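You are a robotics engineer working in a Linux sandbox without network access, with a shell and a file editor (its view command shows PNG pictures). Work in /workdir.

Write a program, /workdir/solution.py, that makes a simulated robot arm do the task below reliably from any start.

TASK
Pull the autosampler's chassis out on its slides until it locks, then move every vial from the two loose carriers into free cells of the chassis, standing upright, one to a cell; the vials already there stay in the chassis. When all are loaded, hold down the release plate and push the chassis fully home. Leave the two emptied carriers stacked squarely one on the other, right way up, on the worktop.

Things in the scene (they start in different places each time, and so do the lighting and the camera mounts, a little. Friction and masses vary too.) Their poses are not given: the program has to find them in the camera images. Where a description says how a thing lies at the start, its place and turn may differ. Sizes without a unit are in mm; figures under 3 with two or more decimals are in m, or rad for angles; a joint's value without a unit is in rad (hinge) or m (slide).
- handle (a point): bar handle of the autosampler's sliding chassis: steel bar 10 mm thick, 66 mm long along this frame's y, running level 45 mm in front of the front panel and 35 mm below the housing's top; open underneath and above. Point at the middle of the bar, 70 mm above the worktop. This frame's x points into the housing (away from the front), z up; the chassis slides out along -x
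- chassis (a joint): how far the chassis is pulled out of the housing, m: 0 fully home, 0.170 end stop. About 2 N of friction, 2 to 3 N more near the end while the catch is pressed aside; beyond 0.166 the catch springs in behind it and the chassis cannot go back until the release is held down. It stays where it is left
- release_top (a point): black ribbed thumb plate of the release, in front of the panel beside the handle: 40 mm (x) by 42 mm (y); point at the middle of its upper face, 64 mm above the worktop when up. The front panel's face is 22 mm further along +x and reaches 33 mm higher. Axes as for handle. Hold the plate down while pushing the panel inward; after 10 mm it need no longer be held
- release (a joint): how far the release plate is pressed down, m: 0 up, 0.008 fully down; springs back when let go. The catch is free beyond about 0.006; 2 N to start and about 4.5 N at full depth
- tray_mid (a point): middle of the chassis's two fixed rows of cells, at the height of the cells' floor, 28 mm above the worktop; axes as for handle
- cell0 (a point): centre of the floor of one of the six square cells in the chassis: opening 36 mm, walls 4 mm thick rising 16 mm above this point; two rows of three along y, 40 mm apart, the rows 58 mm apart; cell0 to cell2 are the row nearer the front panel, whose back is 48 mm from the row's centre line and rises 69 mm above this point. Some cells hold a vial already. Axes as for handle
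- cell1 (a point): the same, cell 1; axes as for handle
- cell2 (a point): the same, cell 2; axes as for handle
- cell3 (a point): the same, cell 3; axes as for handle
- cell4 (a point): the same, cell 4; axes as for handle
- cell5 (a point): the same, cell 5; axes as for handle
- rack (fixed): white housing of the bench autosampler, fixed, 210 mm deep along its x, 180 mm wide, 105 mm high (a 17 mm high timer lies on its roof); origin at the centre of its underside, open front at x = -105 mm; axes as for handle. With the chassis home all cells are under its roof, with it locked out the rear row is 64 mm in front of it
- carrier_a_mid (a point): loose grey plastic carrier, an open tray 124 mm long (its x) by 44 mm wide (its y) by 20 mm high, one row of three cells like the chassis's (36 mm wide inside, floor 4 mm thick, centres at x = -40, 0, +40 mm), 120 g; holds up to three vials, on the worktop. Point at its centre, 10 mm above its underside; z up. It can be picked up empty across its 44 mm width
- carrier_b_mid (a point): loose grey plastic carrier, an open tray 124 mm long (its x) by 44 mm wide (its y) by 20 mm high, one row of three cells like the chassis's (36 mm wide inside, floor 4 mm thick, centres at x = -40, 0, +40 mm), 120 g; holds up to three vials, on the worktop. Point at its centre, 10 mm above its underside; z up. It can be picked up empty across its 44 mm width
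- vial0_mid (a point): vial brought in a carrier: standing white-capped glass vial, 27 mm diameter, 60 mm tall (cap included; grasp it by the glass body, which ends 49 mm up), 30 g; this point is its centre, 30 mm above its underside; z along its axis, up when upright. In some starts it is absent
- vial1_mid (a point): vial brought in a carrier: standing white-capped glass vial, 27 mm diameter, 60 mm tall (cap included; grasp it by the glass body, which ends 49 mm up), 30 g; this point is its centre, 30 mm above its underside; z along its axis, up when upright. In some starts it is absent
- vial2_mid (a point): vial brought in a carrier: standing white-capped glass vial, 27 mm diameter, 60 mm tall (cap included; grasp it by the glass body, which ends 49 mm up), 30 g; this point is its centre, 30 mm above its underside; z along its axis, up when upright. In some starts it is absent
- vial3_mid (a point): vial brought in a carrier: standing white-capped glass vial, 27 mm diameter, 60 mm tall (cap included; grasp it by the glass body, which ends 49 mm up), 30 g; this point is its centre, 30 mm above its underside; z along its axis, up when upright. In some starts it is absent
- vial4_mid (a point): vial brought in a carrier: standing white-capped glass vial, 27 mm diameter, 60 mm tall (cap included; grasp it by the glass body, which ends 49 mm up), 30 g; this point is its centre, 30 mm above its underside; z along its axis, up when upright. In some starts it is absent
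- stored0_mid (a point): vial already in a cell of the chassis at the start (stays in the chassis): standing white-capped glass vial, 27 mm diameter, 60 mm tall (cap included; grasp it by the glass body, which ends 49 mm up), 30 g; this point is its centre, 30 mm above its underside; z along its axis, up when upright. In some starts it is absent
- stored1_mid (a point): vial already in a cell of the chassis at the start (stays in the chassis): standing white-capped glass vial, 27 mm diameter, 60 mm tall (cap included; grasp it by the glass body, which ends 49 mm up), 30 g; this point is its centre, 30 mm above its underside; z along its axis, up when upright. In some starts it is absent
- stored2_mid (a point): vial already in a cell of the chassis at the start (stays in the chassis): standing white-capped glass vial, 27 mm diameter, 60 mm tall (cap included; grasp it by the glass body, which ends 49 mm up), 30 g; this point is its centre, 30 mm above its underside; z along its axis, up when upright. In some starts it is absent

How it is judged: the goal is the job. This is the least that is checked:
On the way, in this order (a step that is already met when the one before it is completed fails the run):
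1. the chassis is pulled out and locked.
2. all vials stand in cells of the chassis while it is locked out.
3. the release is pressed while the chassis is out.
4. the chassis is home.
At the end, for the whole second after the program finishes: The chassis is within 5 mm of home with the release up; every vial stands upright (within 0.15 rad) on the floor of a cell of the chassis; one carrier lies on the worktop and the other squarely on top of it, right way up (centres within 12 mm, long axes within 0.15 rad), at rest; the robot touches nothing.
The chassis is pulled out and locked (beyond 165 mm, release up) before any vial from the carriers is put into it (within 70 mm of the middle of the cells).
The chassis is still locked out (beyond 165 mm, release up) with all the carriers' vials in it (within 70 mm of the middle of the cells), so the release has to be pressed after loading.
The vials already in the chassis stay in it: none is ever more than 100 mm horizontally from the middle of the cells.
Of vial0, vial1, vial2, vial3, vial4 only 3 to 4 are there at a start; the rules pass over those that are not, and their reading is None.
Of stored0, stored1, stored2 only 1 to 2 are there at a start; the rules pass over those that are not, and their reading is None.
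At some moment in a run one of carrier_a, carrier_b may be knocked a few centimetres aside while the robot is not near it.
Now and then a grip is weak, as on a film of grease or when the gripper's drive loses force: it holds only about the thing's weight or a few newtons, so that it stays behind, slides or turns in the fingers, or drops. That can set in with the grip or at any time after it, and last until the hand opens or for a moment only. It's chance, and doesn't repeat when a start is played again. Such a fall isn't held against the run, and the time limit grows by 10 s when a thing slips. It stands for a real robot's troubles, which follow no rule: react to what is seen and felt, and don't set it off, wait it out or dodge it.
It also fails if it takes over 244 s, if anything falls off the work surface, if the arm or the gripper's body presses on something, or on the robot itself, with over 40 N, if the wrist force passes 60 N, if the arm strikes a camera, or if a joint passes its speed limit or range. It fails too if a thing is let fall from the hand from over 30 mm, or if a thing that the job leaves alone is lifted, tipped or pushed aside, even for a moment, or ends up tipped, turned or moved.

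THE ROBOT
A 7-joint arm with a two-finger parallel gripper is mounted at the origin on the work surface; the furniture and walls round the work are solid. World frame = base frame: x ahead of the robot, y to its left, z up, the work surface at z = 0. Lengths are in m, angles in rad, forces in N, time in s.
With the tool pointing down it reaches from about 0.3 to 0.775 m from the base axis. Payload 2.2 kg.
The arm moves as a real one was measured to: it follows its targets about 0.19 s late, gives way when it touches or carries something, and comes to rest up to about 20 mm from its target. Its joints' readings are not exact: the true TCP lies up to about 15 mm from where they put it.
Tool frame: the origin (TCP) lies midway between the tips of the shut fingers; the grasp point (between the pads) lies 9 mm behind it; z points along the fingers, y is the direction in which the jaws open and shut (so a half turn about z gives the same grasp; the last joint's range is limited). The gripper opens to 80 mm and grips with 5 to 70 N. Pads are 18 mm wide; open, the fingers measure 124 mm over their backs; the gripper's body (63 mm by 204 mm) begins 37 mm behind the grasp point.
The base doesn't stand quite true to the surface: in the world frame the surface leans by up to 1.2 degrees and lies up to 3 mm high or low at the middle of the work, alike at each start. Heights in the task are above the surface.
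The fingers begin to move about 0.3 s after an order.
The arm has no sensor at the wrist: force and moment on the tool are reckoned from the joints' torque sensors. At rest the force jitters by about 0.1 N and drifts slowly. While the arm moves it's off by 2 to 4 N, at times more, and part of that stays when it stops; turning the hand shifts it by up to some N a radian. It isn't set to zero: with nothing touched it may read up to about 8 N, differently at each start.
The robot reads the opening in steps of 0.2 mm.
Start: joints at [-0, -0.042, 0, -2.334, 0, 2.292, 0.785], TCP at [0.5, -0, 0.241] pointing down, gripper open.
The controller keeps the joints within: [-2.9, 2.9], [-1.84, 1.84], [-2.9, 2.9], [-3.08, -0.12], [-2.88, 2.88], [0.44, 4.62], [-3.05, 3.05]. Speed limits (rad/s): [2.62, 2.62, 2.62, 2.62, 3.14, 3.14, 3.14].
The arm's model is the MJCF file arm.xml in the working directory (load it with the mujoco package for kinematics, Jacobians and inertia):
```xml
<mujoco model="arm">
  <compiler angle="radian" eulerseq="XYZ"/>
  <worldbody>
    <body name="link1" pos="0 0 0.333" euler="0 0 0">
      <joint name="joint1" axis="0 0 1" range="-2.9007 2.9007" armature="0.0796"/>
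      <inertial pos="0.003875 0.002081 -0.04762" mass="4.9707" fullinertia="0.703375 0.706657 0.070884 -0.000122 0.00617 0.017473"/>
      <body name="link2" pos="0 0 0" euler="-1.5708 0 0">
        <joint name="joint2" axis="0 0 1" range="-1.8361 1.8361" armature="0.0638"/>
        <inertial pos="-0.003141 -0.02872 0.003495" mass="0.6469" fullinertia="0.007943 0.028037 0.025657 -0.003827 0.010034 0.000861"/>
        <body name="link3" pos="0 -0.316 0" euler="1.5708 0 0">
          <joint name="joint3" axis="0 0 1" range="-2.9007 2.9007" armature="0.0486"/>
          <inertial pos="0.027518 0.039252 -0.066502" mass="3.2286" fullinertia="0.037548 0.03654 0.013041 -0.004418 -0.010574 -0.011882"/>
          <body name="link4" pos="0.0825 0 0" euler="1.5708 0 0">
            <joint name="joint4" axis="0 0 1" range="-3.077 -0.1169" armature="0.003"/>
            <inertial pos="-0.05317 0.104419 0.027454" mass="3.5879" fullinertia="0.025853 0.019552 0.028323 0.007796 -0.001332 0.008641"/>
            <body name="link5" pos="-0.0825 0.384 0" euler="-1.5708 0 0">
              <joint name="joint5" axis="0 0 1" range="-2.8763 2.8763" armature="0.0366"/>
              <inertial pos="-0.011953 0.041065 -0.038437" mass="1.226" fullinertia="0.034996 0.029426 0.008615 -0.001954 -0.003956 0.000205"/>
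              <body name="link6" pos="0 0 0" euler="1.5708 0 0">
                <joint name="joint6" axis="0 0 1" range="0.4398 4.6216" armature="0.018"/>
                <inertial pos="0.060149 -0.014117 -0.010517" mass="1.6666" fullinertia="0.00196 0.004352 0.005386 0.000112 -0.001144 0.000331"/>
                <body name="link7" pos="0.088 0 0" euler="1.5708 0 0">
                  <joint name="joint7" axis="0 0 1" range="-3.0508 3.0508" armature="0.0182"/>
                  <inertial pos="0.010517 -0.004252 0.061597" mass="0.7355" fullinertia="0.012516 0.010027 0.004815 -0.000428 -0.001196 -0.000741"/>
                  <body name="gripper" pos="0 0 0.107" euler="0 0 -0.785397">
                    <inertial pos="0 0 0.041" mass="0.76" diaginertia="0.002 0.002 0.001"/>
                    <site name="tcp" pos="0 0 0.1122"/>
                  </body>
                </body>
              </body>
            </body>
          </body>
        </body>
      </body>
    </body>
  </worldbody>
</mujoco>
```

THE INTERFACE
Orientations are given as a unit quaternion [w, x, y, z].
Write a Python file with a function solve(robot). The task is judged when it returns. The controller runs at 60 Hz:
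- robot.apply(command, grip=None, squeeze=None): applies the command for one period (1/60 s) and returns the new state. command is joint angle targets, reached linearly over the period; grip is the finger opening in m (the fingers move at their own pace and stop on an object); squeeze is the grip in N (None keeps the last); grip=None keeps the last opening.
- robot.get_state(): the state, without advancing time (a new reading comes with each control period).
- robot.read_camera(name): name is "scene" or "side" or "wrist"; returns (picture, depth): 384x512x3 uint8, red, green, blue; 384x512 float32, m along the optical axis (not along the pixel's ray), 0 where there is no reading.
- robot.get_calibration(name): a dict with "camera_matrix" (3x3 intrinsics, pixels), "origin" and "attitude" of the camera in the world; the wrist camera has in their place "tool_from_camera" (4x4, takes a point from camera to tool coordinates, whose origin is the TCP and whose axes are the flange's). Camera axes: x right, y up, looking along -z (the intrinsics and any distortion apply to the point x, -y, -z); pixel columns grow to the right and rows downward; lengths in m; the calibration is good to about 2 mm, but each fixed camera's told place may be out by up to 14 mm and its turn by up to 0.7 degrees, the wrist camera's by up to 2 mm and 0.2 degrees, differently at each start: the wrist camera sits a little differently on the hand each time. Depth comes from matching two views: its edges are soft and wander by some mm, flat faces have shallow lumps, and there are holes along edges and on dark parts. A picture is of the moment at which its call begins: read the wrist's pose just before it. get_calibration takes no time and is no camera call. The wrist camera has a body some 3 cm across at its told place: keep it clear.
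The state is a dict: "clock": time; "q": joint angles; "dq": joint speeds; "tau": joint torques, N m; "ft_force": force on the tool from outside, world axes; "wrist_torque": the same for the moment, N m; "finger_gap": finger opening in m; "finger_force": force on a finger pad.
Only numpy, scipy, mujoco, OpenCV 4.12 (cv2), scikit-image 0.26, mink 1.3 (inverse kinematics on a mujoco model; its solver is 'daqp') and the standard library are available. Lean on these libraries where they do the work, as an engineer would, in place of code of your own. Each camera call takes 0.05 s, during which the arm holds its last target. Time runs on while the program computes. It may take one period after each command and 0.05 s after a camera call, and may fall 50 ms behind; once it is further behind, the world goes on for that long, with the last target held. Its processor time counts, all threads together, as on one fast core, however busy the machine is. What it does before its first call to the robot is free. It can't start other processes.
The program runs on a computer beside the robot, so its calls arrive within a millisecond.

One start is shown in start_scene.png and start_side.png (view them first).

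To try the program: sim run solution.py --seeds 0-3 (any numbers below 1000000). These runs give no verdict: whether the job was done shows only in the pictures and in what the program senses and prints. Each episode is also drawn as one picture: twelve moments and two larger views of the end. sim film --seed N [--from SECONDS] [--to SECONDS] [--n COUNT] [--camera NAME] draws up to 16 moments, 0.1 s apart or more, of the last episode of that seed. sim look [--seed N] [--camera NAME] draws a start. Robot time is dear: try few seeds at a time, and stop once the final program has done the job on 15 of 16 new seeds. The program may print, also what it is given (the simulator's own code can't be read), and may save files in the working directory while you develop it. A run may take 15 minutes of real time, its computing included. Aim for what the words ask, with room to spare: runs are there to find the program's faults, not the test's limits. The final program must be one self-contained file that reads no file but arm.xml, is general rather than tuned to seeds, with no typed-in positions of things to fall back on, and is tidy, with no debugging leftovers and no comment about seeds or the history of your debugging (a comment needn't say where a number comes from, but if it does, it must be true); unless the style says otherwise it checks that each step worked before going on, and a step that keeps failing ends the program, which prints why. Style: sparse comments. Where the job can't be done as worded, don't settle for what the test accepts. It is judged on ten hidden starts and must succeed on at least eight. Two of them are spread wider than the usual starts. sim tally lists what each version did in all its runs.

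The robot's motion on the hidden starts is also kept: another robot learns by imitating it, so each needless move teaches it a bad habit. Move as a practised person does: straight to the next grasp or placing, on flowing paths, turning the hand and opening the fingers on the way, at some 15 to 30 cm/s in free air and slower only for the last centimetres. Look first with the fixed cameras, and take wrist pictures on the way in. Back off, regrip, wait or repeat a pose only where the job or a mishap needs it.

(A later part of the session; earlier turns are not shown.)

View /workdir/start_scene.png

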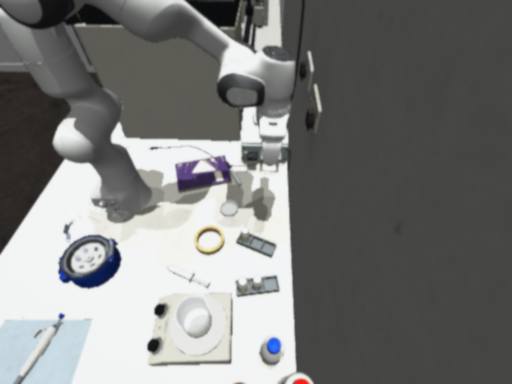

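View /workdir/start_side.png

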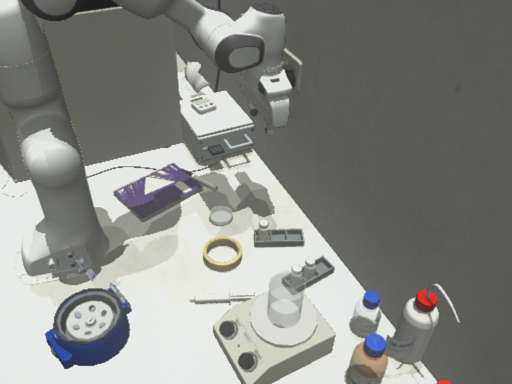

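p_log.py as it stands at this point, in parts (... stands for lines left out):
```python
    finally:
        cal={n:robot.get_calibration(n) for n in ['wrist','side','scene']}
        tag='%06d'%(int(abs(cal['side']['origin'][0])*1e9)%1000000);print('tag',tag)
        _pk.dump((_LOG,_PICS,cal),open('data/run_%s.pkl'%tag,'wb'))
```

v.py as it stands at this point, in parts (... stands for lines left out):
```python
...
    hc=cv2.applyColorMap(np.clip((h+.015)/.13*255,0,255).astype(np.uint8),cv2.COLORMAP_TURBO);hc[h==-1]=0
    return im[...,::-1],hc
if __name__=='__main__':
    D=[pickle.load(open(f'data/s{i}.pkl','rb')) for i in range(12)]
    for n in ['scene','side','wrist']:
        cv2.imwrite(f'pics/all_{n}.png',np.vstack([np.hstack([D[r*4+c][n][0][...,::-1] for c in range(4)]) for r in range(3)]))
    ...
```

```bash
cd /workdir; cat > t3.py <<'E'
from sur import *
np.set_printoptions(precision=2,suppress=True)
a=Arm(Sur())
for q3 in (0,.3,.6,.9,-.3,-.6,-.9):
    a.posture.set_target(np.array([0,0,q3,0,0,0,0]));q=np.array([-.5,.4,0,-2.2,0,2.6,-2.])
    print(q3,a.solve_ik(np.array([.47,-.28,.02,0,0,2.4]),q,60),a.solve_ik(np.array([.47,-.28,.12,0,0,2.4]),q,60))
E
python t3.py
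```

```text
0 [-0.54  0.57  0.   -2.19 -0.    2.76 -2.15] [-0.54  0.33  0.   -2.23 -0.    2.56 -2.15]
0.3 [-0.77  0.58  0.21 -2.18 -0.29  2.74 -1.95] [-0.81  0.34  0.27 -2.23 -0.16  2.55 -2.04]
0.6 [-1.01  0.63  0.42 -2.16 -0.57  2.68 -1.75] [-1.08  0.38  0.53 -2.22 -0.34  2.53 -1.92]
0.9 [-1.24  0.72  0.64 -2.13 -0.84  2.58 -1.58] [-1.33  0.46  0.78 -2.21 -0.54  2.48 -1.78]
-0.3 [-0.31  0.58 -0.2  -2.19  0.28  2.74 -2.35] [-0.26  0.34 -0.27 -2.23  0.16  2.55 -2.26]
-0.6 [-0.07  0.63 -0.41 -2.16  0.56  2.69 -2.54] [ 0.01  0.38 -0.53 -2.22  0.33  2.53 -2.38]
-0.9 [ 0.16  0.72 -0.64 -2.13  0.84  2.59 -2.71] [ 0.25  0.46 -0.78 -2.21  0.53  2.48 -2.52]
```

```bash
cd /workdir; python - <<'E'
s=open('p_arm.py').read()
s=s.replace('''grasp point (3), lean as a level rotation vector (2), yaw."""''','''grasp point (3), lean as a level rotation vector (2), yaw, elbow swing."""''')
s=s.replace('''    return np.r_[T[:3, 3] - PAD * T[:3, 2], lean[:2], near_yaw + wrap(yaw - near_yaw)]
''','''    pose = np.r_[T[:3, 3] - PAD * T[:3, 2], lean[:2], near_yaw + wrap(yaw - near_yaw), 0]
    pose[6] = np.clip(1.9 * (-2.82 - last_joint(pose)), 0, 0.9)
    return pose


def last_joint(pose):
    """About where joint 7 stands with the elbow upright; swinging the elbow out relieves it."""
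    return np.arctan2(pose[1], pose[0]) + np.pi / 4 - pose[5]


def ease(u):
    u = np.clip(u, 0.0, 1.0)
    return u ** 3 * (10 - 15 * u + 6 * u * u)


def when(share):
    """Share of a stroke's time after which that share of its way is done."""
    u = np.linspace(0, 1, 51)
    return np.interp(share, ease(u), u)
''')
s=s.replace("cost=[0, 0, 0.01, 0, 0, 0, 0])\n        self.posture.set_target(np.zeros(7))","cost=[0, 0, 0.1, 0, 0, 0, 0])")
s=s.replace("        for _ in range(steps):","        self.posture.set_target(np.eye(7)[2] * pose[6])\n        for _ in range(steps):").replace('"daqp", 1e-3','"daqp", 1e-4').replace("min_distance_from_limits=0.1","min_distance_from_limits=0.07")
s=s.replace('''        for start, span, delta in self.strokes:
            u = min(max((t - start) / span, 0.0), 1.0)
            pose -= delta * (1 - u ** 3 * (10 - 15 * u + 6 * u * u))
''','''        for start, span, delta, bow in self.strokes:
            s = ease((t - start) / span)
            pose += delta * (s - 1) + bow * 4 * s * (1 - s)
''').replace("start=None):","start=0.0, bow=0.0):").replace("start or 0.0","start").replace("(start, span, delta))","(start, span, delta, bow))")
s=s.replace("0.1 + abs(delta[5]) / 1.0)","abs(delta[5]) / 1.05,\n                   0.3 + abs(delta[6]) / 0.7)")
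s=s.replace("np.linalg.pinv(at_pads * [1, 1, 0, 1, 1, 1, 1], 1e-2)","np.linalg.pinv(np.vstack([at_pads, np.eye(7)[2]]), 1e-2)")
s=s.replace("        return hand_pose(self.tool(), self.reference(self.now)[5])","        return np.r_[hand_pose(self.tool(), self.reference(self.now)[5])[:6], self.state[\"q\"][2]]")
s=s.replace('''    def solve_ik(''','''    def lag(self):
        """How far the grasp point is from where it should be."""
        return self.reference(self.state["clock"])[:3] - self.pose()[:3]

    def solve_ik(''').replace("s[0] + s[1] > t - DT","s[0] + s[1] > t - 0.2")
open('p_arm.py','w').write(s)

s=open('p_see.py').read()
s=s.replace("        LAST.append(crowd.max())\n","").replace("LAST=[]\n","\n").replace("    LAST2[:]=[f[1] for f in found]\n","").replace("LAST2=[]\n","\n")
s=s.replace('''        T = planar(*match(layers, centre, reach, np.arange(0, np.pi, 0.1), 0.004, 0.016)[0])
        found.append((T, likeness(points, T)))''','''        place, score = match(layers, centre, reach, np.arange(0, np.pi, 0.1), 0.004, 0.016)
        T = planar(*place)
        found.append((T, score * likeness(points, T)))''')
s=s.replace("[(53, 250, -45, 95, 20, 24)]","[(53, 250, -45, 95, 20, 24), (53, 233, 100, 106, 56, 61)]").replace("def tops(self, step=0.005)","def tops(self, step=0.007)")
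s+='''
def find_wall(points):
    """(normal, offset) of the upright plane that holds most of the tall points; the normal points into it."""
    xy = thin(slab(points, 0.05, 0.4), 3000)[:, :2]
    best = (0, None)
    for angle in np.arange(-np.pi / 2, np.pi / 2, 0.02):
        along = xy @ (np.cos(angle), np.sin(angle))
        counts, edges = np.histogram(along, np.arange(0.2, 1.0, 0.005))
        counts = np.convolve(counts, np.ones(3), "same")
        if counts.max() > best[0]:
            best = (counts.max(), np.abs(along - edges[counts.argmax()] - 0.0025) < 0.012)
    dx, dy, x, y = cv2.fitLine(np.float32(xy[best[1]]), cv2.DIST_HUBER, 0, 0.001, 0.001).ravel()
    normal = np.array([dy, -dx, 0]) * np.sign(dy * x - dx * y)
    return normal, normal[:2] @ (x, y)


def voxels(points, size, least):
    keys = np.floor(points / size).astype(np.int64) @ (1, 1 << 20, 1 << 40)
    _, which, counts = np.unique(keys, return_inverse=True, return_counts=True)
    means = np.column_stack([np.bincount(which, c) for c in points.T]) / counts[:, None]
    return means[counts >= least]


def vial_in_hand(p, guess):
    """Tool-frame pose of the gripped vial from tool-frame points, or None if it doesn't show."""
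    p = p[(np.abs(p[:, 1]) < 0.0115) & (norm(p - (0, 0, -PAD)) < 0.064)]
    strip = p[np.abs(p[:, 1]) < 0.005]
    if len(strip) < 25:
        return None
    dx, dz = cv2.fitLine(np.float32(strip[:, [0, 2]]), cv2.DIST_HUBER, 0, 0.001, 0.001).ravel()[:2]
    if abs(dx * guess[0, 2] + dz * guess[2, 2]) < 0.5:
        dx, dz = dz, -dx
    up = np.array([dx, 0, dz]) * np.sign(dx * guess[0, 2] + dz * guess[2, 2])
    T = frame((0, 0, -PAD), turn("y", np.arctan2(up[0], up[2])))
    p = thin(into(T, p), 500)
    bottom = np.percentile(p[:, 2], 1) - 0.002
    body = slab(p, bottom + 0.004, bottom + SHOULDER - 0.004)
    if len(body) < 25:
        return None
    nudge = lambda x: frame((x[0], x[1], 0), turn("y", 10 * x[2]))
    x = robust_fit(lambda x: norm(into(nudge(x), body)[:, :2]) - VIAL_RADIUS, 3).x
    return T @ nudge(x) @ frame((0, 0, bottom))

'''
open('p_see.py','w').write(s)
E
cat > p_world.py <<'E'

@dataclass
class View:
    """A wrist picture: points in the frame of the worktop as it shows there, and in the tool frame."""
    worktop: np.ndarray
    points: np.ndarray
    in_tool: np.ndarray
    tool: np.ndarray

    def local(self, T):
        return flat(np.linalg.inv(self.worktop) @ T)


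class Bench:
    """What is known of the scene. Poses are in the frame of the arm's own joint readings."""

    def __init__(self, arm):
        self.arm = arm
        self.calibration = {name: arm.robot.get_calibration(name) for name in ("scene", "side", "wrist")}
        self.mount = self.calibration["wrist"]["tool_from_camera"].copy()
        self.cameras = {}
        self.stored = {}
        self.survey()

    def fixed_cloud(self, name):
        (colour, depth), _, _ = self.arm.photograph(name)
        points, keep = unproject(depth, self.calibration[name]["camera_matrix"], 1, 0.03)
        return points, colour[keep]

    def is_grey(self, points, colours):
        c = colours.astype(np.float32).T
        high, low = np.maximum.reduce(c), np.minimum.reduce(c)
        return (high < 0.78 * np.median(high[np.abs(points[:, 2]) < 0.003])) & (high - low < 0.25 * high + 5)

    def is_robot(self, points):
        """Which of the points, in the bench frame, lie on the arm."""
        p = out_of(self.frame, points)
        hit = hand_shape(self.arm.gap).distance(into(self.arm.tool(), p)) < 0.018
        joints = np.vstack([np.zeros(3), self.arm.data.xpos[2:]])
        for a, b in zip(joints[:-1], joints[1:]):
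            along = np.clip((p - a) @ (b - a) / max((b - a) @ (b - a), 1e-9), 0, 1)
            hit |= norm(p - a - along[:, None] * (b - a)) < 0.095
        return hit

    def survey(self):
        """Find everything, and tie the fixed cameras to the wrist camera through what all of them see."""
        shots = {name: self.fixed_cloud(name) for name in ("scene", "side")}
        (_, depth), tool, gap = self.arm.photograph("wrist")
        p = out_of(self.mount, unproject(depth, self.calibration["wrist"]["camera_matrix"], 1, 0.03)[0])
        error = mount_error(p, min(gap, 0.08))
        self.mount[:3, 3] -= error
        p = out_of(tool, thin(p[p[:, 2] > 0.01], 50000) - error)
        self.frame = self.worktop = level(p, np.eye(4), (0.02, 0.01, 0.005, 0.003, 0.003))
        near = into(self.frame, p)

        clouds, grey = [], []
        for name, (p, colours) in shots.items():
            told = self.calibration[name]
            T = frame(told["origin"], Rotation.from_quat(told["attitude"], scalar_first=True).as_matrix())
            x, y, z = out_of(T, p).T
            keep = (np.hypot(x, y) > 0.25) & (np.hypot(x, y) < 0.9) & (x > 0.15) & (z > -0.05) & (z < 0.45)
            p = p[keep]
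            surface = level(slab(out_of(T, p), -0.05, 0.05), np.eye(4), (0.03, 0.012, 0.006, 0.004, 0.003))
            T = np.linalg.inv(surface) @ T
            self.cameras[name] = frame(-register(near, out_of(T, p))) @ T
            clouds.append(out_of(self.cameras[name], p))
            grey.append(self.is_grey(clouds[-1], colours[keep]))
        points, grey = np.vstack(clouds), np.concatenate(grey)

        rack, score = find_rack(points)
        if score < 0.5:
            raise Failure("the autosampler is not to be seen")
        closer, agreeing = fit(SHUT, near, rack, 0.008)
        rack = closer if agreeing > 400 else rack
        self.housing = self.chassis = self.frame @ flat(rack)
        rest = ~SHUT.covers(into(rack, points), 0.015)
        carriers = find_carriers(points[rest], grey[rest], (0.45, 0), 0.42, 4)
        if carriers[1][1] < 0.35:
            raise Failure("the two carriers are not to be seen")
        self.carriers = [self.frame @ T for T, _ in carriers]
        on_carrier = np.any([CARRIER.covers(into(T, points), 0.022) for T, _ in carriers], axis=0)
        self.vials = [self.frame @ frame(base) for base in find_caps(points[on_carrier])]
        self.note_vials(View(self.frame, near, None, tool))

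        raised = points[:, 2] > 0.008
        clutter = voxels(points[raised & ~on_carrier & (rest | (points[:, 2] > 0.113))], 0.008, 2)
        clutter = clutter[~self.is_robot(clutter)]
        normal, offset = find_wall(clutter)
        self.wall = self.frame[:3, :3] @ normal, out_of(self.frame, normal * offset)
        self.fixtures = cKDTree(clutter)
        self.clutter = out_of(self.frame, clutter[clutter @ normal < offset - 0.015])

    def rescan(self):
        """Look over the carriers and the loose vials again with the fixed cameras."""
        centre = into(self.frame, np.mean([T[:3, 3] for T in self.carriers], axis=0))
        clouds, grey = [], []
        for name, (p, colours) in {name: self.fixed_cloud(name) for name in self.cameras}.items():
            p = out_of(self.cameras[name], p)
            keep = (p[:, 2] < 0.076) & (np.abs(p[:, 0] - centre[0]) < 0.3) & (np.abs(p[:, 1] - centre[1]) < 0.45)
            shade = self.is_grey(p[keep], colours[keep])
            clouds.append(p[keep][p[keep, 2] > 0.006])
            grey.append(shade[p[keep, 2] > 0.006])
        points, grey = np.vstack(clouds), np.concatenate(grey)
        world = out_of(self.frame, points)
        p = into(self.chassis, world)
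        keep = ~HOUSING.covers(into(self.housing, world), 0.015) & ~(CHASSIS.covers(p, 0.012) & (p[:, 0] > 0.035))
        keep &= CHASSIS.distance(p) > 0.01
        keep &= (world - self.wall[1]) @ self.wall[0] < -0.02
        keep &= hand_shape(self.arm.gap).distance(into(self.arm.tool(), world)) > 0.004
        points, grey = points[keep], grey[keep]
        new = self.fixtures.query(points, distance_upper_bound=0.009)[0] > 0.009
        self.movable = points[new]

        known = [flat(np.linalg.inv(self.frame) @ T) for T in self.carriers]
        for T, score in find_carriers(points[new], grey[new], centre[:2], 0.22, 2):
            i = np.argmin([norm(T[:2, 3] - K[:2, 3]) for K in known])
            moved = norm(T[:2, 3] - known[i][:2, 3]) > 0.012 or abs(wrap(heading(T) - heading(known[i]), np.pi)) > 0.15
            if score > 0.35 and moved:
                self.carriers[i] = self.frame @ T
        found = [self.frame @ frame(base) for base in find_caps(self.movable)]
        self.vials = [next((v for v in self.vials if norm((v - T)[:2, 3]) < 0.011), T) for T in found]

    def glance(self, held=None):
        """Take a wrist picture; held is (shape distance, tool-frame pose) of what the hand carries."""
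        (_, depth), tool, gap = self.arm.photograph("wrist")
        in_tool = out_of(self.mount, unproject(depth, self.calibration["wrist"]["camera_matrix"], 2, 0.035)[0])
        own = in_tool[:, 2] < 0.006
        own[own] = hand_shape(gap).distance(in_tool[own]) < 0.005
        if held:
            own |= held[0](into(held[1], in_tool)) < 0.005
        world = out_of(tool, in_tool[~own])
        self.worktop = level(world, self.worktop, (0.007, 0.003, 0.002))
        return View(self.worktop, into(self.worktop, world), in_tool, tool)

    def note_vials(self, view):
        """Update the loose vials that the view shows; returns them."""
        points = slab(view.points, 0.02, 0.08)
        p = into(view.local(self.chassis), points)
        points = points[(CHASSIS.distance(p) > 0.006) & ~(CHASSIS.covers(p, 0.005) & (p[:, 0] > PANEL_X))]
        seen = [view.worktop @ frame(base) for base in standing_vials(points, 0.004)]
        self.vials = seen + [v for v in self.vials if all(norm((v - s)[:2, 3]) > 0.021 for s in seen)]
        return seen

    def note_shut_rack(self, view):
        T = view.local(self.chassis)
        layers = [(slab(view.points, 0.07, 0.078), Shape(FRONT_BOXES), (0.07, 0.08), 1, 0.3),
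                  (slab(view.points, 0.094, 0.0995), Shape(FRONT_BOXES), (0.09, 0.1), 0.5, 0.3)]
        place, _ = match(layers, out_of(T, (0.024, 0.025, 0)), 0.024, heading(T) + np.arange(-2, 3) * 0.05, 0.003, 0.01)
        T, agreeing = fit(SHUT, slab(view.points, 0.03, 0.11), planar(*place))
        if agreeing < 200:
            return False
        self.housing = self.chassis = view.worktop @ T
        return True

    def note_chassis(self, view):
        """Update the open chassis's pose and the vials in its cells."""
        T = view.local(self.chassis)
        points = slab(view.points, 0.021, 0.1)
        points = points[CHASSIS.covers(into(T, points), 0.01)]
        bases = standing_vials(points, CELLS[0, 2])
        T, agreeing = fit(CHASSIS, without_vials(points, bases), T, 0.007)
        if agreeing < 200:
            return False
        self.chassis = view.worktop @ T
        self.housing = self.chassis @ planar(TRAVEL, 0, 0)
        p = into(T, points)
        for i, cell in enumerate(CELLS):
            inside = p[norm(p[:, :2] - cell[:2]) < 0.009, 2] - cell[2]
            if np.sum(inside > 0.035) > 15:
                self.stored.setdefault(i, cell)
            elif np.sum(np.abs(inside) < 0.004) > 15:
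                self.stored.pop(i, None)
        for base in bases:
            off = norm(CELLS[:, :2] - into(T, base)[:2])
            if off.min() < 0.01:
                self.stored[int(off.argmin())] = into(T, base)
        return True

    def note_carrier(self, view, i, reach=0.06):
        T, other = (view.local(self.carriers[k]) for k in (i, 1 - i))
        points = slab(view.points, 0.006, 0.026)
        points = points[CARRIER.covers(into(T, points), reach + 0.02)]
        for reach, swing in ((0.012, 2), (reach, 10)):
            layers = [(slab(points, 0.0155, 0.024), CARRIER, (0.015, 0.025), 1, 0.8)]
            place, score = match(layers, T[:2, 3], reach, heading(T) + np.arange(-swing, swing + 1) * 0.07, 0.002, 0.008)
            if score > 0.3 and norm(place[:2] - other[:2, 3]) > 0.035:
                found, agreeing = fit(CARRIER, points, planar(*place), 0.005)
                if agreeing > 80:
                    self.carriers[i] = view.worktop @ found
                    return True
        return False

    def obstacles(self, skip=(), chassis=None):
        """Points on everything but the things in skip."""
        chassis = self.chassis if chassis is None else chassis
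        parts = [self.clutter, out_of(chassis, CHASSIS_TOPS), out_of(self.housing, HOUSING_TOPS)]
        parts += [out_of(chassis, base + VIAL_RINGS) for base in self.stored.values()]
        for things, outline in ((self.vials, VIAL_RINGS), (self.carriers, CARRIER_TOPS)):
            parts += [out_of(T, outline) for T in things if not any(T is s for s in skip)]
        return np.vstack(parts)

    def wall_room(self, pose):
        """Room between hand and wall, beyond a margin for the wall's uncertain place."""
        return -((out_of(hand_frame(pose), HAND_CORNERS) - self.wall[1]) @ self.wall[0]).max() - 0.012

    def room(self, pose, opening, obstacles):
        near = obstacles[(norm(obstacles[:, :2] - pose[:2]) < 0.15 + 0.3 * norm(pose[3:5]))
                         & (obstacles[:, 2] > pose[2] - 0.03)]
        nearest = hand_shape(opening).distance(into(hand_frame(pose), near)).min() if len(near) else 1.0
        return min(nearest, self.wall_room(pose))

E
python - <<'E'
s=open('/workdir/p_see.py').read()
s=s.replace('''

def vial_distance''','''CHASSIS_TOPS, HOUSING_TOPS, CARRIER_TOPS = CHASSIS.tops(), HOUSING.tops(), CARRIER.tops()
HAND_CORNERS = hand_shape(0.08).corners()
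VIAL_RINGS = np.array([(r * np.cos(a), r * np.sin(a), z) for a in np.arange(16) * np.pi / 8
                       for r, z in ((CAP_RADIUS, VIAL_HEIGHT), (VIAL_RADIUS, SHOULDER), (VIAL_RADIUS, 0.035))])


def vial_distance''',1)
open('/workdir/p_see.py','w').write(s)
E
cat > p_job.py <<'E'

# ---------------------------------------------------------------- the job

TRIES = 4
GRIP_HEIGHT = 0.043
EMPTY_HEIGHT = 0.123
CARRY_HEIGHT = 0.116
CLEAR_OF_HANDLE, WELL_CLEAR = 0.047, 0.072


def grip_frame(point, yaw, roll=0.0, pitch=0.0):
    """Tool frame, in a thing's frame, that grips it from above at the point."""
    R = turn("z", yaw) @ turn("x", roll) @ turn("y", pitch) @ DOWN
    return frame(point + PAD * R[:, 2], R)


class Job:
    def __init__(self, robot):
        self.arm = Arm(robot)
        self.bench = Bench(self.arm)
        self.clear_at = 0.0
        self.held = None

    # Strokes. A lift, a travel and a descent overlap as far as the things nearby allow.

    def above(self, pose, rise):
        return pose + np.r_[self.bench.worktop[:3, 2] * rise, 0, 0, 0, 0]

    def height(self, pose):
        return into(self.bench.worktop, pose[:3])[2]

    def at_height(self, pose, height):
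        return self.above(pose, height - self.height(pose))

    def lift(self, height, clear):
        """Start straight up to a height; sideways motion may begin once it has risen by clear."""
        arm = self.arm
        rise = height - self.height(arm.goal)
        if rise > 0.002:
            span = 0.35 + rise / 0.24
            self.clear_at = arm.move(self.above(arm.goal, rise), span) - span * (1 - when(clear / rise))

    def travel(self, goal):
        """Start for the goal, bowing away from the wall if the hand would swing near it."""
        arm = self.arm
        span = arm.duration(goal - arm.goal)
        bow = max(0.0, *((0.005 - self.bench.wall_room(arm.goal + s * (goal - arm.goal))) / (4 * s * (1 - s))
                         for s in np.linspace(0.15, 0.85, 8)))
        return arm.move(goal, span, self.clear_at - 0.11 * span, np.r_[-self.bench.wall[0] * bow, 0, 0, 0, 0])

    def approach(self, goal, look, hover, entry, late_look=None, stop=lambda: False):
        """Sweep to the hover height and on down towards the goal; returns the time of arrival, or None.

        look() gives a better goal, or None, from a picture on the way in. The hand is over
        the goal by the time it is down to the entry height.
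        """
        arm = self.arm
        end = self.travel(self.at_height(goal, hover))
        if arm.run(end - 0.4, stop):
            return None
        goal = look()
        if goal is None:
            return None
        drop = max(hover - self.height(goal), 0.01)
        delta = self.above(goal, drop) - arm.goal
        end = max(end, arm.move(arm.goal + delta, arm.duration(delta) + 0.05))
        span = 0.55 + drop / 0.16
        end = arm.move(goal, span, end - 0.1 - span * when((hover - entry) / drop))
        if late_look:
            if arm.run(end - span * (1 - when(1 - 0.05 / drop)), stop):
                return None
            goal = late_look()
            if goal is not None:
                arm.move(goal, 0.3 + norm(goal[:3] - arm.goal[:3]) / 0.04)
        return end

    def close(self, arrival, width, squeeze):
        """Shut the fingers as the hand arrives; True if they hold something about that wide."""
        arm = self.arm
        arm.run(arrival - 0.25)
        if norm(arm.lag()) > 0.006:
            arm.halt(arm.pose())
            return False
        arm.opening, arm.squeeze = 0.0, squeeze
        arm.run(arm.now + 0.35)
        arm.run(arm.now + 0.6, lambda: abs(arm.gap - width) < 0.002 and arm.state["finger_force"] > 0.7 * squeeze)
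        return abs(arm.gap - width) < 0.003

    def let_go(self, opening, meanwhile=lambda: None):
        arm = self.arm
        arm.opening, deadline = opening, arm.now + 1.0
        arm.run(max([arm.now + DT] + [s[0] + s[1] for s in arm.strokes]))
        meanwhile()
        arm.run(deadline, lambda: arm.gap > opening - 0.004)
        self.held = None

    def choose(self, options, opening, obstacles, wanted=0.006):
        """The (cost, room, pose) that is cheapest once lack of room is counted, of (cost, pose) options."""
        best = (np.inf, -1.0, None)
        for cost, pose in sorted(options, key=lambda option: option[0]):
            if cost >= best[0]:
                break
            if last_joint(pose) > -3.3:
                room = self.bench.room(pose, opening, obstacles)
                cost += 400 * max(0.0, wanted - room) + pose[6]
                if cost < best[0]:
                    best = (cost, room, pose)
        return best

    def square(self, point, roll=0.0, pitch=0.0):
        """Hand pose at a point of the chassis, jaws along its slides, camera away from the wall."""
        return hand_pose(self.bench.chassis @ grip_frame(point, np.pi / 2, roll, pitch), np.pi)

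    # Vials

    def plan_vial_grip(self, vial, near_yaw, chassis=None):
        bench = self.bench
        along = heading(bench.chassis) + np.pi / 2
        options = []
        for offset, roll in itertools.product(np.arange(-10, 9) * 0.15, (0.0, 0.1, 0.19)):
            T = grip_frame((0, 0, GRIP_HEIGHT), along + offset - heading(vial), -roll)
            pose = hand_pose(vial @ T, np.pi)
            options.append((0.5 * abs(offset) + abs(pose[5] - near_yaw) + 6 * roll, pose))
        return self.choose(options, 0.04, bench.obstacles([vial], chassis))

    def grip_vial(self, vial):
        """Go and grip a standing vial; True if it is held."""
        arm, bench = self.arm, self.bench
        _, _, goal = self.plan_vial_grip(vial, heading(bench.chassis) + np.pi / 2)

        def look():
            nonlocal vial
            seen = bench.note_vials(self.look_round())
            if not seen:
                return None
            vial = min(seen, key=lambda v: norm((v - vial)[:2, 3]))
            _, room, pose = self.plan_vial_grip(vial, arm.goal[5])
            return pose if room > -0.002 else None

        def late_look():
            nonlocal vial
            for v in bench.note_vials(bench.glance()):
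                if norm((v - vial)[:2, 3]) < 0.008:
                    shift, vial = (v - vial)[:3, 3], v
                    return arm.goal + np.r_[shift, 0, 0, 0, 0]

        self.open_when_clear(0.04)
        arrival = self.approach(goal, look, EMPTY_HEIGHT, 0.088, late_look)
        if arrival and self.close(arrival, 2 * VIAL_RADIUS, 25.0):
            bench.vials = [v for v in bench.vials if v is not vial]
            self.held = frame((0, 0, GRIP_HEIGHT - PAD), turn("y", np.pi))
            return True
        self.give_up(0.04)
        return False

    def look_round(self):
        return self.bench.glance()

    def open_when_clear(self, opening):
        self.arm.run(self.clear_at - 0.3)
        self.arm.opening = opening

    def give_up(self, opening):
        """Open, rise clear and see afresh how things stand."""
        arm = self.arm
        arm.push = None
        self.let_go(opening)
        self.lift(EMPTY_HEIGHT + 0.02, 0.05)
        arm.run(max([arm.now] + [s[0] + s[1] for s in arm.strokes]) - 0.1)
        self.bench.rescan()

    def vial_lost(self):
        return self.arm.gap < 0.018

    def clear_the_way(self):
        """Slide a carrier away, by a vial in it, if its vials stand where the handle will come to."""
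        arm, bench = self.arm, self.bench
        for _ in range(2 * TRIES):
            out = bench.housing @ planar(-TRAVEL, 0, 0)
            places = [into(out, v[:3, 3]) for v in bench.vials]
            blocking = [i for i, (x, y, _) in enumerate(places) if x > -CLEAR_OF_HANDLE and -0.1 < y < 0.15]
            if not blocking:
                return
            # The vial nearest the middle of those in the way draws the carrier along straightest.
            middle = np.mean([places[i] for i in blocking], axis=0)
            i = min(blocking, key=lambda i: norm(places[i] - middle) - 0.3 * places[i][0])
            if not self.grip_vial(bench.vials[i]):
                continue
            way = into(out, arm.goal[:3])[0] + WELL_CLEAR
            goal = self.above(arm.goal, 0.002) - np.r_[out[:3, 0] * way, 0, 0, 0, 0]
            arm.run(arm.move(goal, 0.5 + way / 0.09) - 0.2, self.vial_lost)
            self.let_go(0.04, bench.rescan)
            self.lift(EMPTY_HEIGHT, 0.03)
            bench.vials = [v for v in bench.vials if norm(v[:2, 3] - goal[:2]) > 0.021]
            bench.vials.append(frame(self.above(goal, -0.002 - GRIP_HEIGHT)[:3], bench.worktop[:3, :3]))
        raise Failure("could not clear the vials out of the chassis's way")

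    def pull_out(self):
        arm, bench = self.arm, self.bench
        grip = lambda: self.square(BAR + (0, 0, 0.002), -0.14, self.lean_from_wall())
        for _ in range(TRIES):
            self.open_when_clear(0.028)
            look = lambda: grip() if bench.note_shut_rack(bench.glance()) else None
            arrival = self.approach(grip(), look, 0.14, 0.11)
            if arrival and self.close(arrival, 0.01, 30.0):
                outward, start = -bench.chassis[:3, 0], arm.pose()
                left = TRAVEL - into(bench.housing, bench.chassis[:3, 3])[0] * -1
                arm.push = 3.0 * outward
                goal = arm.goal + np.r_[outward * (left + 0.013), 0, 0, 0, 0]
                arm.run(arm.move(goal, 0.6 + left / 0.15) - 0.05, lambda: norm(arm.lag()) > 0.018)
                pulled = (arm.pose() - start)[:3] @ outward
                locked = abs(pulled - left) < 0.008 and arm.lag() @ outward > 0.006 and abs(arm.gap - 0.01) < 0.003
                bench.chassis = bench.chassis @ planar(-pulled, 0, 0)
                arm.push = None
                arm.halt(arm.pose())
                print('pulled', pulled, locked)
                if locked:
                    self.let_go(0.023, bench.rescan)
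                    self.lift(EMPTY_HEIGHT + 0.01, 0.02)
                    arm.run(self.clear_at + 0.05)
                    bench.note_chassis(bench.glance())
                    return
            self.give_up(0.023)
        raise Failure("could not pull the chassis out to its lock")

    def lean_from_wall(self):
        return 0.0

    def placing(self, spot, yaw):
        """Hand pose that stands the held vial just over the origin of the frame spot."""
        tilt = np.arctan2(self.held[0, 2], -self.held[2, 2])
        left = np.clip(tilt, -0.12, 0.12)
        R = spot[:3, :3] @ turn("z", yaw - heading(spot)) @ DOWN @ turn("y", tilt - left)
        foot = out_of(spot, (0, 0, 0.008 + VIAL_RADIUS * abs(left)))
        return hand_pose(frame(foot - R @ out_of(self.held, (0, 0, 0.006)), R), yaw)

    def into_cell(self, i):
        chassis = self.bench.chassis
        return self.placing(chassis @ frame(CELLS[i]), heading(chassis) + np.pi / 2)

    def best_cell(self, keep=None):
        free = [i for i in range(6) if i not in self.bench.stored]
        if not free:
            raise Failure("the chassis has no free cell")
        return keep if keep in free else min(free, key=lambda i: (i // 3, i % 3))

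    def check_held(self, view):
        found = vial_in_hand(view.in_tool, self.held)
        if found is not None:
            self.held = found
        return found is not None

    def stow_vial(self):
        """Carry the gripped vial to a free cell; True if it was let go there."""
        arm, bench = self.arm, self.bench
        cell = self.best_cell()

        def look(late=False):
            nonlocal cell
            view = bench.glance((vial_distance, self.held))
            if not late:
                self.check_held(view)
            if not bench.note_chassis(view):
                return None
            cell = cell if late else self.best_cell(cell)
            return self.into_cell(cell)

        hover = CARRY_HEIGHT + GRIP_HEIGHT
        self.lift(hover, 0.064)
        arrival = self.approach(self.into_cell(cell), look, hover, 0.094 + GRIP_HEIGHT, lambda: look(True), self.vial_lost)
        if arrival is None or arm.run(arrival - 0.15, lambda: self.vial_lost() or norm(arm.lag()) > 0.006):
            raise Failure("lost a vial")
        self.let_go(0.036, bench.rescan)
        bench.stored[cell] = CELLS[cell]
        self.lift(EMPTY_HEIGHT + 0.005, 0.03)
        return True

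    def load(self):
        bench = self.bench
        for _ in range(4 * TRIES):
            if not bench.vials:
                return
            vial = min(bench.vials, key=lambda v: norm(v[:2, 3] - self.arm.goal[:2]))
            if self.grip_vial(vial):
                self.stow_vial()
        raise Failure("could not load all the vials")

    def push_home(self):
        arm, bench = self.arm, self.bench
        roll = 0.25
        touch = lambda: self.square((PANEL_X - 0.0165 - PAD * np.sin(roll), PLATE[1], PLATE[2] + 0.012), -roll)
        for _ in range(TRIES):
            self.open_when_clear(0.0)
            look = lambda: self.above(touch(), -0.012) if bench.note_chassis(bench.glance()) else None
            arrival = self.approach(touch(), look, EMPTY_HEIGHT + 0.005, 0.112)
            if arrival:
                inward, up = bench.chassis[:3, 0], bench.chassis[:3, 2]
                arm.run(arrival - 0.4)
                arm.push = -3.0 * up
                arm.run(arrival - 0.05)
                start, way = arm.pose(), TRAVEL + 0.012
                span = 0.6 + way / 0.15
                end = arm.move(arm.goal + np.r_[inward * way, 0, 0, 0, 0], span)
                blocked = lambda: arm.lag() @ inward > 0.016
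                arm.run(end, lambda: blocked() or (arm.pose() - start)[:3] @ inward > 0.025)
                arm.push = 3.0 * inward
                arm.move(self.above(arm.goal, 0.018), 0.5)
                arm.run(end - 0.05, blocked)
                pushed = (arm.pose() - start)[:3] @ inward
                print('pushed', pushed, arm.lag())
                arm.push = None
                arm.halt(arm.pose())
                bench.chassis = bench.chassis @ planar(min(pushed - 0.003, TRAVEL), 0, 0)
                arm.move(arm.goal - np.r_[inward * 0.015, 0, 0, 0, 0], 0.45)
                self.lift(EMPTY_HEIGHT, 0.01)
                arm.run(arm.now + 0.35)
                view = bench.glance()
                if bench.note_shut_rack(view):
                    p = into(view.local(bench.chassis), slab(view.points, 0.1015, 0.108))
                    print('roof', np.percentile(p[:, 0], 1), len(p))
                    return
            self.give_up(0.0)
        raise Failure("could not push the chassis home")

    # Carriers

    def plan_stack(self):
        """(top carrier's index, grip in its frame, width gripped, hand yaw at the grip, yaw at the stack)."""
        bench = self.bench
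        grips = [(0.0 + 20 * abs(y), (0, y, 0.014), CARRIER_WIDTH) for y in (0, -0.02, 0.02)]
        grips += [(2.5, (x, 0, 0.017), 0.004) for x in (-0.02, 0.02)]
        best = (np.inf, None)
        for top, (extra, point, width), side in itertools.product((0, 1), grips, (-1, 1)):
            G = grip_frame(point, side * np.pi / 2)
            pick = hand_pose(bench.carriers[top] @ G, np.pi / 2)
            extra += 0.7 * abs(pick[5] - self.arm.goal[5]) + 2 * norm(pick[:2] - self.arm.goal[:2])
            if extra > best[0]:
                continue
            obstacles = bench.obstacles(bench.carriers[top:top + 1])
            cost, room, _ = self.choose([(extra, pick)], width + 0.016, obstacles)
            places = [hand_pose(bench.carriers[1 - top] @ planar(0, 0, a, CARRIER_HEIGHT) @ G, np.pi / 2) for a in (0, np.pi)]
            more, room_there, place = self.choose([(0.7 * abs(p[5] - pick[5]), p) for p in places], width + 0.016,
                                                  bench.obstacles(bench.carriers))
            if cost + more < best[0] and min(room, room_there) > -0.004:
                best = (cost + more, (top, G, width, pick[5], place[5]))
        if best[1] is None:
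            raise Failure("there is no room to grip either carrier")
        return best[1]

    def stack(self):
        arm, bench = self.arm, self.bench
        for _ in range(TRIES):
            top, G, width, pick_yaw, place_yaw = self.plan_stack()
            print('stack', top, G[:3, 3], width, pick_yaw, place_yaw)

            def facing(T, yaw):
                return min((hand_pose(T @ planar(0, 0, a) @ G, yaw) for a in (0, np.pi)), key=lambda p: abs(p[5] - yaw))

            pick = lambda: facing(bench.carriers[top], pick_yaw)
            place = lambda: facing(bench.carriers[1 - top] @ frame((0, 0, CARRIER_HEIGHT + 0.0015)), place_yaw)

            def look():
                view = bench.glance()
                bench.note_carrier(view, 1 - top, 0.012)
                return pick() if bench.note_carrier(view, top) else None

            self.open_when_clear(width + 0.016)
            arrival = self.approach(pick(), look, 0.1, 0.05, look)
            if not (arrival and self.close(arrival, width, 35.0)):
                self.give_up(width + 0.016)
                continue
            self.held = np.linalg.inv(G)
            lost = lambda: arm.gap < width - 0.003
            self.lift(0.056, 0.026)

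            def look_under():
                bench.note_carrier(bench.glance((CARRIER_BLOCK.distance, self.held)), 1 - top, 0.012)
                return place()

            arrival = self.approach(place(), look_under, 0.056, 0.042, None, lost)
            if arrival is None or arm.run(arrival - 0.15, lost):
                raise Failure("lost a carrier")
            self.let_go(width + 0.016)
            self.lift(0.13, 0.02)
            arm.run(arm.now + 0.65)
            view = bench.glance()
            T, n = fit(CARRIER, slab(view.points, 0.026, 0.045), view.local(bench.carriers[1 - top]) @ frame((0, 0, 0.02)))
            U, m = fit(CARRIER, slab(view.points, 0.003, 0.017), view.local(bench.carriers[1 - top]))
            print('stacked', n, m, into(view.local(bench.carriers[1 - top]), T[:3, 3]), into(U, T[:3, 3]), heading(T) - heading(U))
            return
        raise Failure("could not stack the carriers")


def solve(robot):
    try:
        job = Job(robot)
        job.clear_the_way()
        job.pull_out()
        job.load()
        job.push_home()
        job.stack()
        job.arm.run(job.arm.now + 0.2)
    except Failure as failure:
        print("Stopped:", failure)
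E
cat > p_log.py <<'E'

import pickle as _pk, time as _time, os as _os, functools as _ft
np.set_printoptions(precision=4,suppress=True,linewidth=170)
_LOG=[];_PICS=[];_EV=[];_ARM=[]
_step=Arm.step
def _s(self,*a,**k):
    _ARM[:]=[self];_step(self,*a,**k);_LOG.append((self.state,self.trail[-1],self.trim.copy(),self.opening))
Arm.step=_s
_ph=Arm.photograph
def _p(self,name):
    o=_ph(self,name);_PICS.append((name,self.state['clock'],o));return o
Arm.photograph=_p
def _w(cls,name,show=lambda s,a,r:''):
    f=getattr(cls,name,None)
    if f is None:return
    def g(self,*a,**k):
        t=_time.process_time();c=_ARM[0].state['clock'] if _ARM else 0
        r=f(self,*a,**k);_EV.append('%6.2f %-14s %4.0fms %s'%(c,name,1000*(_time.process_time()-t),show(self,a,r)));return r
    setattr(cls,name,g)
_mm=lambda v:str((np.array(v)*1000).round(1).tolist())
_T=lambda T:_mm(T[:3,3])+' %.3f'%heading(T)
_sum=lambda s,a,r:'carriers '+' '.join(map(_T,s.carriers))+' vials '+' '.join(_mm(v[:2,3]) for v in s.vials)
_w(Bench,'survey',lambda s,a,r:_sum(s,a,r)+' rack '+_T(s.chassis)+' wall '+_mm(s.wall[1])+str(s.wall[0]));_w(Bench,'rescan',_sum);_w(Bench,'glance')
_w(Bench,'note_vials',lambda s,a,r:' '.join(_mm(v[:3,3]) for v in r))
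_w(Bench,'note_shut_rack',lambda s,a,r:str(r)+_T(s.chassis));_w(Bench,'note_front',lambda s,a,r:str(r)+_T(s.chassis))
_w(Bench,'note_chassis',lambda s,a,r:str(r)+_T(s.chassis)+str({i:_mm((v-CELLS[i])[:2]) for i,v in s.stored.items()}))
_w(Bench,'note_carrier',lambda s,a,r:str(r)+str(a[1])+_T(s.carriers[a[1]]))
_w(Job,'plan_vial_grip',lambda s,a,r:'%.2f %.4f %s'%r)
_w(Job,'check_held',lambda s,a,r:str(r)+_mm(s.held[:3,3])+str(s.held[:3,2]))
_w(Job,'close',lambda s,a,r:'%s gap %.4f f %.1f lag %s'%(r,s.arm.gap,s.arm.state['finger_force'],_mm(s.arm.lag())))
_w(Job,'plan_stack');_w(Job,'give_up',lambda s,a,r:'!!!!!!!!')
_solve=solve
def solve(robot):
    try:_solve(robot)
    finally:
        cal={n:robot.get_calibration(n) for n in ['wrist','side','scene']}
        tag='%06d'%(int(abs(cal['side']['origin'][0])*1e9)%1000000);print('tag',tag,'mishaps',[e[:6] for e in _EV if '!!!' in e])
        _pk.dump((_LOG,_PICS,cal),open('data/run_%s.pkl'%tag,'wb'));open('data/ev_%s.txt'%tag,'w').write('\n'.join(_EV)+'\n')
E
cat > go.sh <<'E'
cat p_head.py p_arm.py p_see.py p_world.py p_job.py > solution.py; cat solution.py p_log.py > dev.py
sim run dev.py --seeds $1 | tee last.txt | grep -v '^  printed' | sed 's/peaks (.*limit)//'
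awk '/^seed [0-9]+:/{s=$2;sub(":","",s)} /^ +tag/{system("mv data/run_"$2".pkl data/run_"s".pkl; mv data/ev_"$2".txt data/ev_"s".txt")}' last.txt
E
cat > t4.py <<'E'
import pickle,sys,time
from sur import Sur
import numpy as np
for f in ['head','arm','see','world','job']:exec(open(f'p_{f}.py').read())
np.set_printoptions(precision=3,suppress=True,linewidth=170)
class Fake(Sur):
    def __init__(s,i):Sur.__init__(s);s.D=pickle.load(open(f'data/s{i}.pkl','rb'));s.d.qpos[:]=s.D['state']['q'];s.c=s.d.qpos.copy();s.h=[s.c.copy()]*25;s.f=s.c.copy()
    def read_camera(s,n):Sur.read_camera(s,n);return s.D[n]
    def get_calibration(s,n):return s.D[n+'_cal']
if __name__=='__main__':
  for i in range(40):
    t=time.time();j=Job(Fake(i));b=j.bench;t1=time.time();n=len(b.vials);b.rescan();t2=time.time()
    p=j.square(BAR,-.14);r=b.room(p,.028,b.clutter)
    out=b.housing@planar(-TRAVEL,0,0);b.chassis=out
    g=[j.plan_vial_grip(v,heading(out)+np.pi/2) for v in b.vials];t3=time.time()
    b.chassis=b.housing;j.arm.goal=p;V=b.vials;b.vials=[];s=j.plan_stack()
    print(i,n,len(V),'%.2f %.2f %.3f'%(t1-t,t2-t1,(t3-t2)/n),b.wall[1][0].round(3),'h %.3f'%r,[(round(into(out,v[:3,3])[0]*1000),round(x[1]*1000),round(float(x[2][5]),2),round(float(x[2][3]),2)) for v,x in zip(V,g)],s[0],s[1][:2,3],'%.2f %.2f'%s[3:])
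E
OMP_NUM_THREADS=1 python t4.py
```

```text
0 3 4 0.48 0.15 0.037 0.639 h -0.019 [(-197, 10, 3.04, -0.02), (-214, 6, 2.74, -0.02), (-62, 5, 3.04, -0.02), (194, -7, 1.54, -0.02)] 1 [0.   0.02] 3.17 0.43
1 4 4 0.46 0.14 0.010 0.641 h 0.011 [(-298, 15, 3.09, -0.02), (-281, 9, 3.24, -0.02), (-82, 18, 3.24, -0.02), (-55, 9, 3.24, 0.17)] 0 [ 0.   -0.02] 3.57 2.77
2 4 4 0.47 0.14 0.006 0.641 h 0.029 [(-166, 18, 3.06, -0.02), (-175, 18, 3.06, -0.02), (-67, 9, 3.06, -0.02), (-72, 9, 3.06, -0.02)] 1 [0. 0.] 2.87 2.97
3 4 4 0.45 0.14 0.006 0.64 h 0.049 [(-252, 18, 3.03, -0.02), (-165, 18, 3.18, -0.02), (-247, 18, 3.03, -0.02), (-155, 18, 3.18, -0.02)] 1 [0. 0.] 3.27 3.07
4 3 4 0.45 0.14 0.058 0.639 h 0.063 [(-180, 18, 3.06, -0.02), (-43, 7, 2.01, -0.02), (-16, -1, 3.06, 0.17), (194, -8, 1.56, -0.02)] 1 [0. 0.] 3.37 2.77
5 4 5 0.44 0.15 0.027 0.641 h -0.007 [(-259, 18, 3.12, -0.02), (-252, 8, 3.12, -0.02), (-104, 9, 3.12, -0.02), (-108, 9, 3.12, -0.02), (187, -5, 1.62, -0.02)] 0 [ 0.   -0.02] 2.87 2.97
6 3 4 0.46 0.14 0.032 0.64 h 0.049 [(-198, 18, 3.13, -0.02), (-162, 18, 3.13, -0.02), (-70, 9, 3.13, -0.02), (190, -4, 1.63, -0.02)] 0 [0. 0.] 2.87 0.53
7 3 4 0.44 0.15 0.035 0.637 h 0.036 [(-282, 17, 3.04, -0.02), (-275, 17, 3.04, -0.02), (-120, 16, 3.04, -0.02), (190, -4, 1.54, -0.02)] 0 [0. 0.] 3.17 3.17
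8 3 3 0.46 0.15 0.008 0.64 h 0.027 [(-294, 13, 3.1, -0.02), (-254, 10, 3.4, -0.02), (-274, 10, 3.1, -0.02)] 0 [0. 0.] 3.17 2.67
9 3 3 0.46 0.15 0.008 0.642 h 0.032 [(-209, 10, 3.07, -0.02), (-69, 9, 3.22, -0.02), (-62, 5, 3.22, -0.02)] 1 [0. 0.] 3.17 3.27
10 4 5 0.47 0.15 0.026 0.638 h 0.057 [(-219, 18, 3.01, -0.02), (-225, 13, 3.01, -0.02), (-213, 18, 3.01, -0.02), (-68, 9, 3.01, -0.02), (193, -6, 1.51, -0.02)] 1 [0. 0.] 3.17 3.17
11 3 4 0.45 0.14 0.033 0.639 h -0.017 [(-163, 14, 3.04, -0.02), (-151, 14, 3.04, -0.02), (-141, 17, 3.04, -0.02), (190, -3, 1.54, -0.02)] 0 [0.02 0.  ] 2.77 2.77
12 4 5 0.44 0.14 0.028 0.638 h 0.057 [(-240, 18, 3.1, -0.02), (-243, 18, 3.1, -0.02), (-130, 18, 3.1, -0.02), (-96, 9, 3.1, -0.02), (192, -7, 1.6, -0.02)] 1 [0. 0.] 3.57 2.97
13 3 4 0.45 0.15 0.035 0.637 h 0.007 [(-267, 10, 3.11, -0.02), (-261, 6, 2.96, -0.02), (-167, 18, 3.11, -0.02), (195, -8, 1.61, -0.02)] 1 [0.02 0.  ] 3.37 2.87
14 4 5 0.45 0.14 0.026 0.64 h 0.023 [(-237, 18, 3.09, -0.02), (-213, 10, 3.09, -0.02), (-137, 18, 3.24, -0.02), (-147, 18, 3.24, -0.02), (188, -13, 3.24, 0.17)] 0 [0. 0.] 2.87 3.07
15 4 5 0.44 0.14 0.028 0.638 h 0.054 [(-305, 18, 3.05, -0.02), (-203, 15, 3.05, -0.02), (-210, 15, 3.05, -0.02), (-200, 18, 3.05, -0.02), (187, -5, 1.55, -0.02)] 1 [0. 0.] 3.17 3.17
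16 4 5 0.47 0.14 0.028 0.643 h 0.053 [(-203, 18, 3.12, -0.02), (-224, 9, 3.12, -0.02), (-74, 9, 3.12, -0.02), (-60, 7, 3.12, 0.08), (191, -5, 1.62, -0.02)] 0 [0. 0.] 3.37 3.37
17 4 5 0.45 0.14 0.026 0.639 h -0.021 [(-205, 18, 3.12, -0.02), (-92, 9, 3.12, -0.02), (-94, 9, 3.12, -0.02), (-230, 7, 3.27, -0.02), (193, -11, 1.62, -0.02)] 0 [0. 0.] 2.97 3.37
18 3 3 0.44 0.14 0.005 0.638 h -0.003 [(-199, 18, 3.07, -0.02), (-210, 17, 3.07, -0.02), (-217, 17, 3.07, -0.02)] 1 [0. 0.] 3.37 3.27
19 4 5 0.44 0.13 0.026 0.639 h 0.056 [(-270, 10, 3.07, -0.02), (-284, 18, 3.07, -0.02), (-160, 17, 3.07, -0.02), (-151, 17, 3.07, -0.02), (189, -3, 1.57, -0.02)] 1 [0. 0.] 3.27 2.87
20 3 3 0.44 0.15 0.006 0.641 h 0.052 [(-265, 18, 3.16, -0.02), (-267, 16, 3.01, -0.02), (-176, 18, 3.16, -0.02)] 1 [0. 0.] 3.17 3.27
21 4 4 0.43 0.14 0.008 0.638 h -0.021 [(-255, 9, 2.31, -0.02), (-243, 6, 3.06, -0.02), (-162, 18, 3.06, -0.02), (-166, 18, 3.06, -0.02)] 0 [ 0.   -0.02] 2.97 3.17
22 4 5 0.46 0.14 0.026 0.636 h 0.037 [(-261, 18, 3.04, -0.02), (-220, 10, 3.19, -0.02), (-82, 9, 3.19, -0.02), (-82, 18, 3.19, -0.02), (189, -3, 1.7, 0.0)] 0 [ 0.   -0.02] 3.17 2.67
23 3 4 0.45 0.14 0.032 0.64 h -0.028 [(-216, 18, 3.06, -0.02), (-93, 9, 3.06, -0.02), (-101, 9, 3.06, -0.02), (189, -3, 1.56, -0.02)] 0 [0. 0.] 2.97 2.77
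24 4 5 0.44 0.15 0.030 0.64 h -0.032 [(-219, 10, 2.41, -0.02), (-242, 6, 3.31, -0.02), (-259, 12, 3.01, -0.02), (-103, 9, 3.16, -0.02), (188, -4, 1.66, -0.02)] 0 [0.02 0.  ] 3.17 2.67
25 4 5 0.46 0.15 0.047 0.64 h -0.018 [(-192, 10, 3.42, -0.02), (-194, 2, 2.67, -0.02), (-190, 10, 3.12, -0.02), (18, -7, 3.13, 0.17), (190, -5, 1.63, -0.01)] 0 [0.02 0.  ] 3.57 3.17
26 4 4 0.48 0.13 0.044 0.64 h -0.009 [(-159, 18, 3.2, -0.02), (-1, -5, 2.76, 0.16), (1, -5, 2.91, 0.17), (4, -4, 3.21, 0.17)] 1 [0. 0.] 3.17 3.17
27 4 5 0.48 0.15 0.050 0.641 h 0.047 [(-106, 9, 3.11, -0.02), (-30, 0, 2.52, 0.13), (-31, 7, 1.76, -0.02), (-111, 10, 3.11, -0.02), (188, -3, 1.61, -0.02)] 1 [0. 0.] 3.17 3.07
28 4 4 0.45 0.13 0.006 0.641 h -0.005 [(-263, 10, 3.01, -0.02), (-143, 18, 3.01, -0.02), (-244, 10, 3.01, -0.02), (-105, 9, 3.01, -0.02)] 0 [0. 0.] 3.47 3.47
29 4 5 0.45 0.15 0.029 0.64 h -0.027 [(-242, 8, 3.19, -0.02), (-216, 13, 3.04, -0.02), (-231, 13, 3.04, -0.02), (-114, 11, 3.04, -0.02), (191, -5, 1.54, -0.02)] 0 [0. 0.] 3.37 3.37
30 3 4 0.47 0.14 0.035 0.641 h -0.029 [(-165, 12, 3.1, -0.02), (-182, 12, 3.1, -0.02), (-197, 15, 3.1, -0.02), (188, -4, 1.6, -0.02)] 0 [0. 0.] 2.77 3.27
31 4 5 0.46 0.15 0.029 0.635 h -0.029 [(-212, 18, 3.14, -0.02), (-196, 15, 3.14, -0.02), (-206, 17, 3.14, -0.02), (-45, 9, 2.09, -0.02), (192, -19, 4.19, 0.03)] 1 [0. 0.] 3.57 2.87
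32 3 4 0.46 0.14 0.035 0.641 h 0.044 [(-80, 9, 3.11, -0.02), (-220, 18, 3.11, -0.02), (-72, 9, 3.11, -0.02), (189, -3, 1.61, -0.02)] 0 [0. 0.] 3.27 3.47
33 4 5 0.46 0.14 0.028 0.637 h 0.060 [(-241, 8, 3.09, -0.02), (-165, 11, 3.09, -0.02), (-148, 11, 3.09, -0.02), (-127, 16, 3.09, -0.02), (189, -3, 1.59, -0.02)] 1 [ 0.   -0.02] 3.47 2.77
34 4 5 0.45 0.13 0.038 0.643 h 0.005 [(-238, 18, 3.17, -0.02), (-241, 18, 3.17, -0.02), (-64, 7, 3.17, -0.02), (-12, -4, 3.17, 0.17), (190, -4, 1.67, -0.02)] 0 [0. 0.] 3.07 3.87
35 4 4 0.48 0.15 0.013 0.642 h 0.020 [(-181, 18, 3.12, -0.02), (-198, 18, 3.27, -0.02), (-56, 6, 3.27, 0.17), (-48, 6, 3.27, 0.17)] 1 [0. 0.] 3.47 3.07
36 3 4 0.44 0.14 0.051 0.64 h 0.061 [(-207, 16, 3.13, -0.02), (-214, 9, 2.98, -0.02), (-17, 0, 1.93, 0.05), (191, -4, 1.63, -0.02)] 0 [ 0.   -0.02] 3.37 3.27
37 3 3 0.47 0.13 0.007 0.639 h 0.036 [(-265, 12, 3.06, -0.02), (-288, 16, 3.06, -0.02), (-244, 12, 3.06, -0.02)] 0 [0. 0.] 3.77 2.57
38 3 4 0.49 0.15 0.039 0.64 h 0.044 [(-219, 15, 3.04, -0.02), (-203, 7, 2.44, -0.02), (-103, 9, 3.19, -0.02), (189, -3, 1.69, -0.02)] 0 [0.02 0.  ] 3.17 2.97
39 3 4 0.46 0.14 0.036 0.641 h -0.021 [(-236, 11, 3.11, -0.02), (-236, 11, 2.21, -0.02), (-146, 18, 3.11, -0.02), (192, -6, 1.61, -0.02)] 0 [0.02 0.  ] 2.77 3.07
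```

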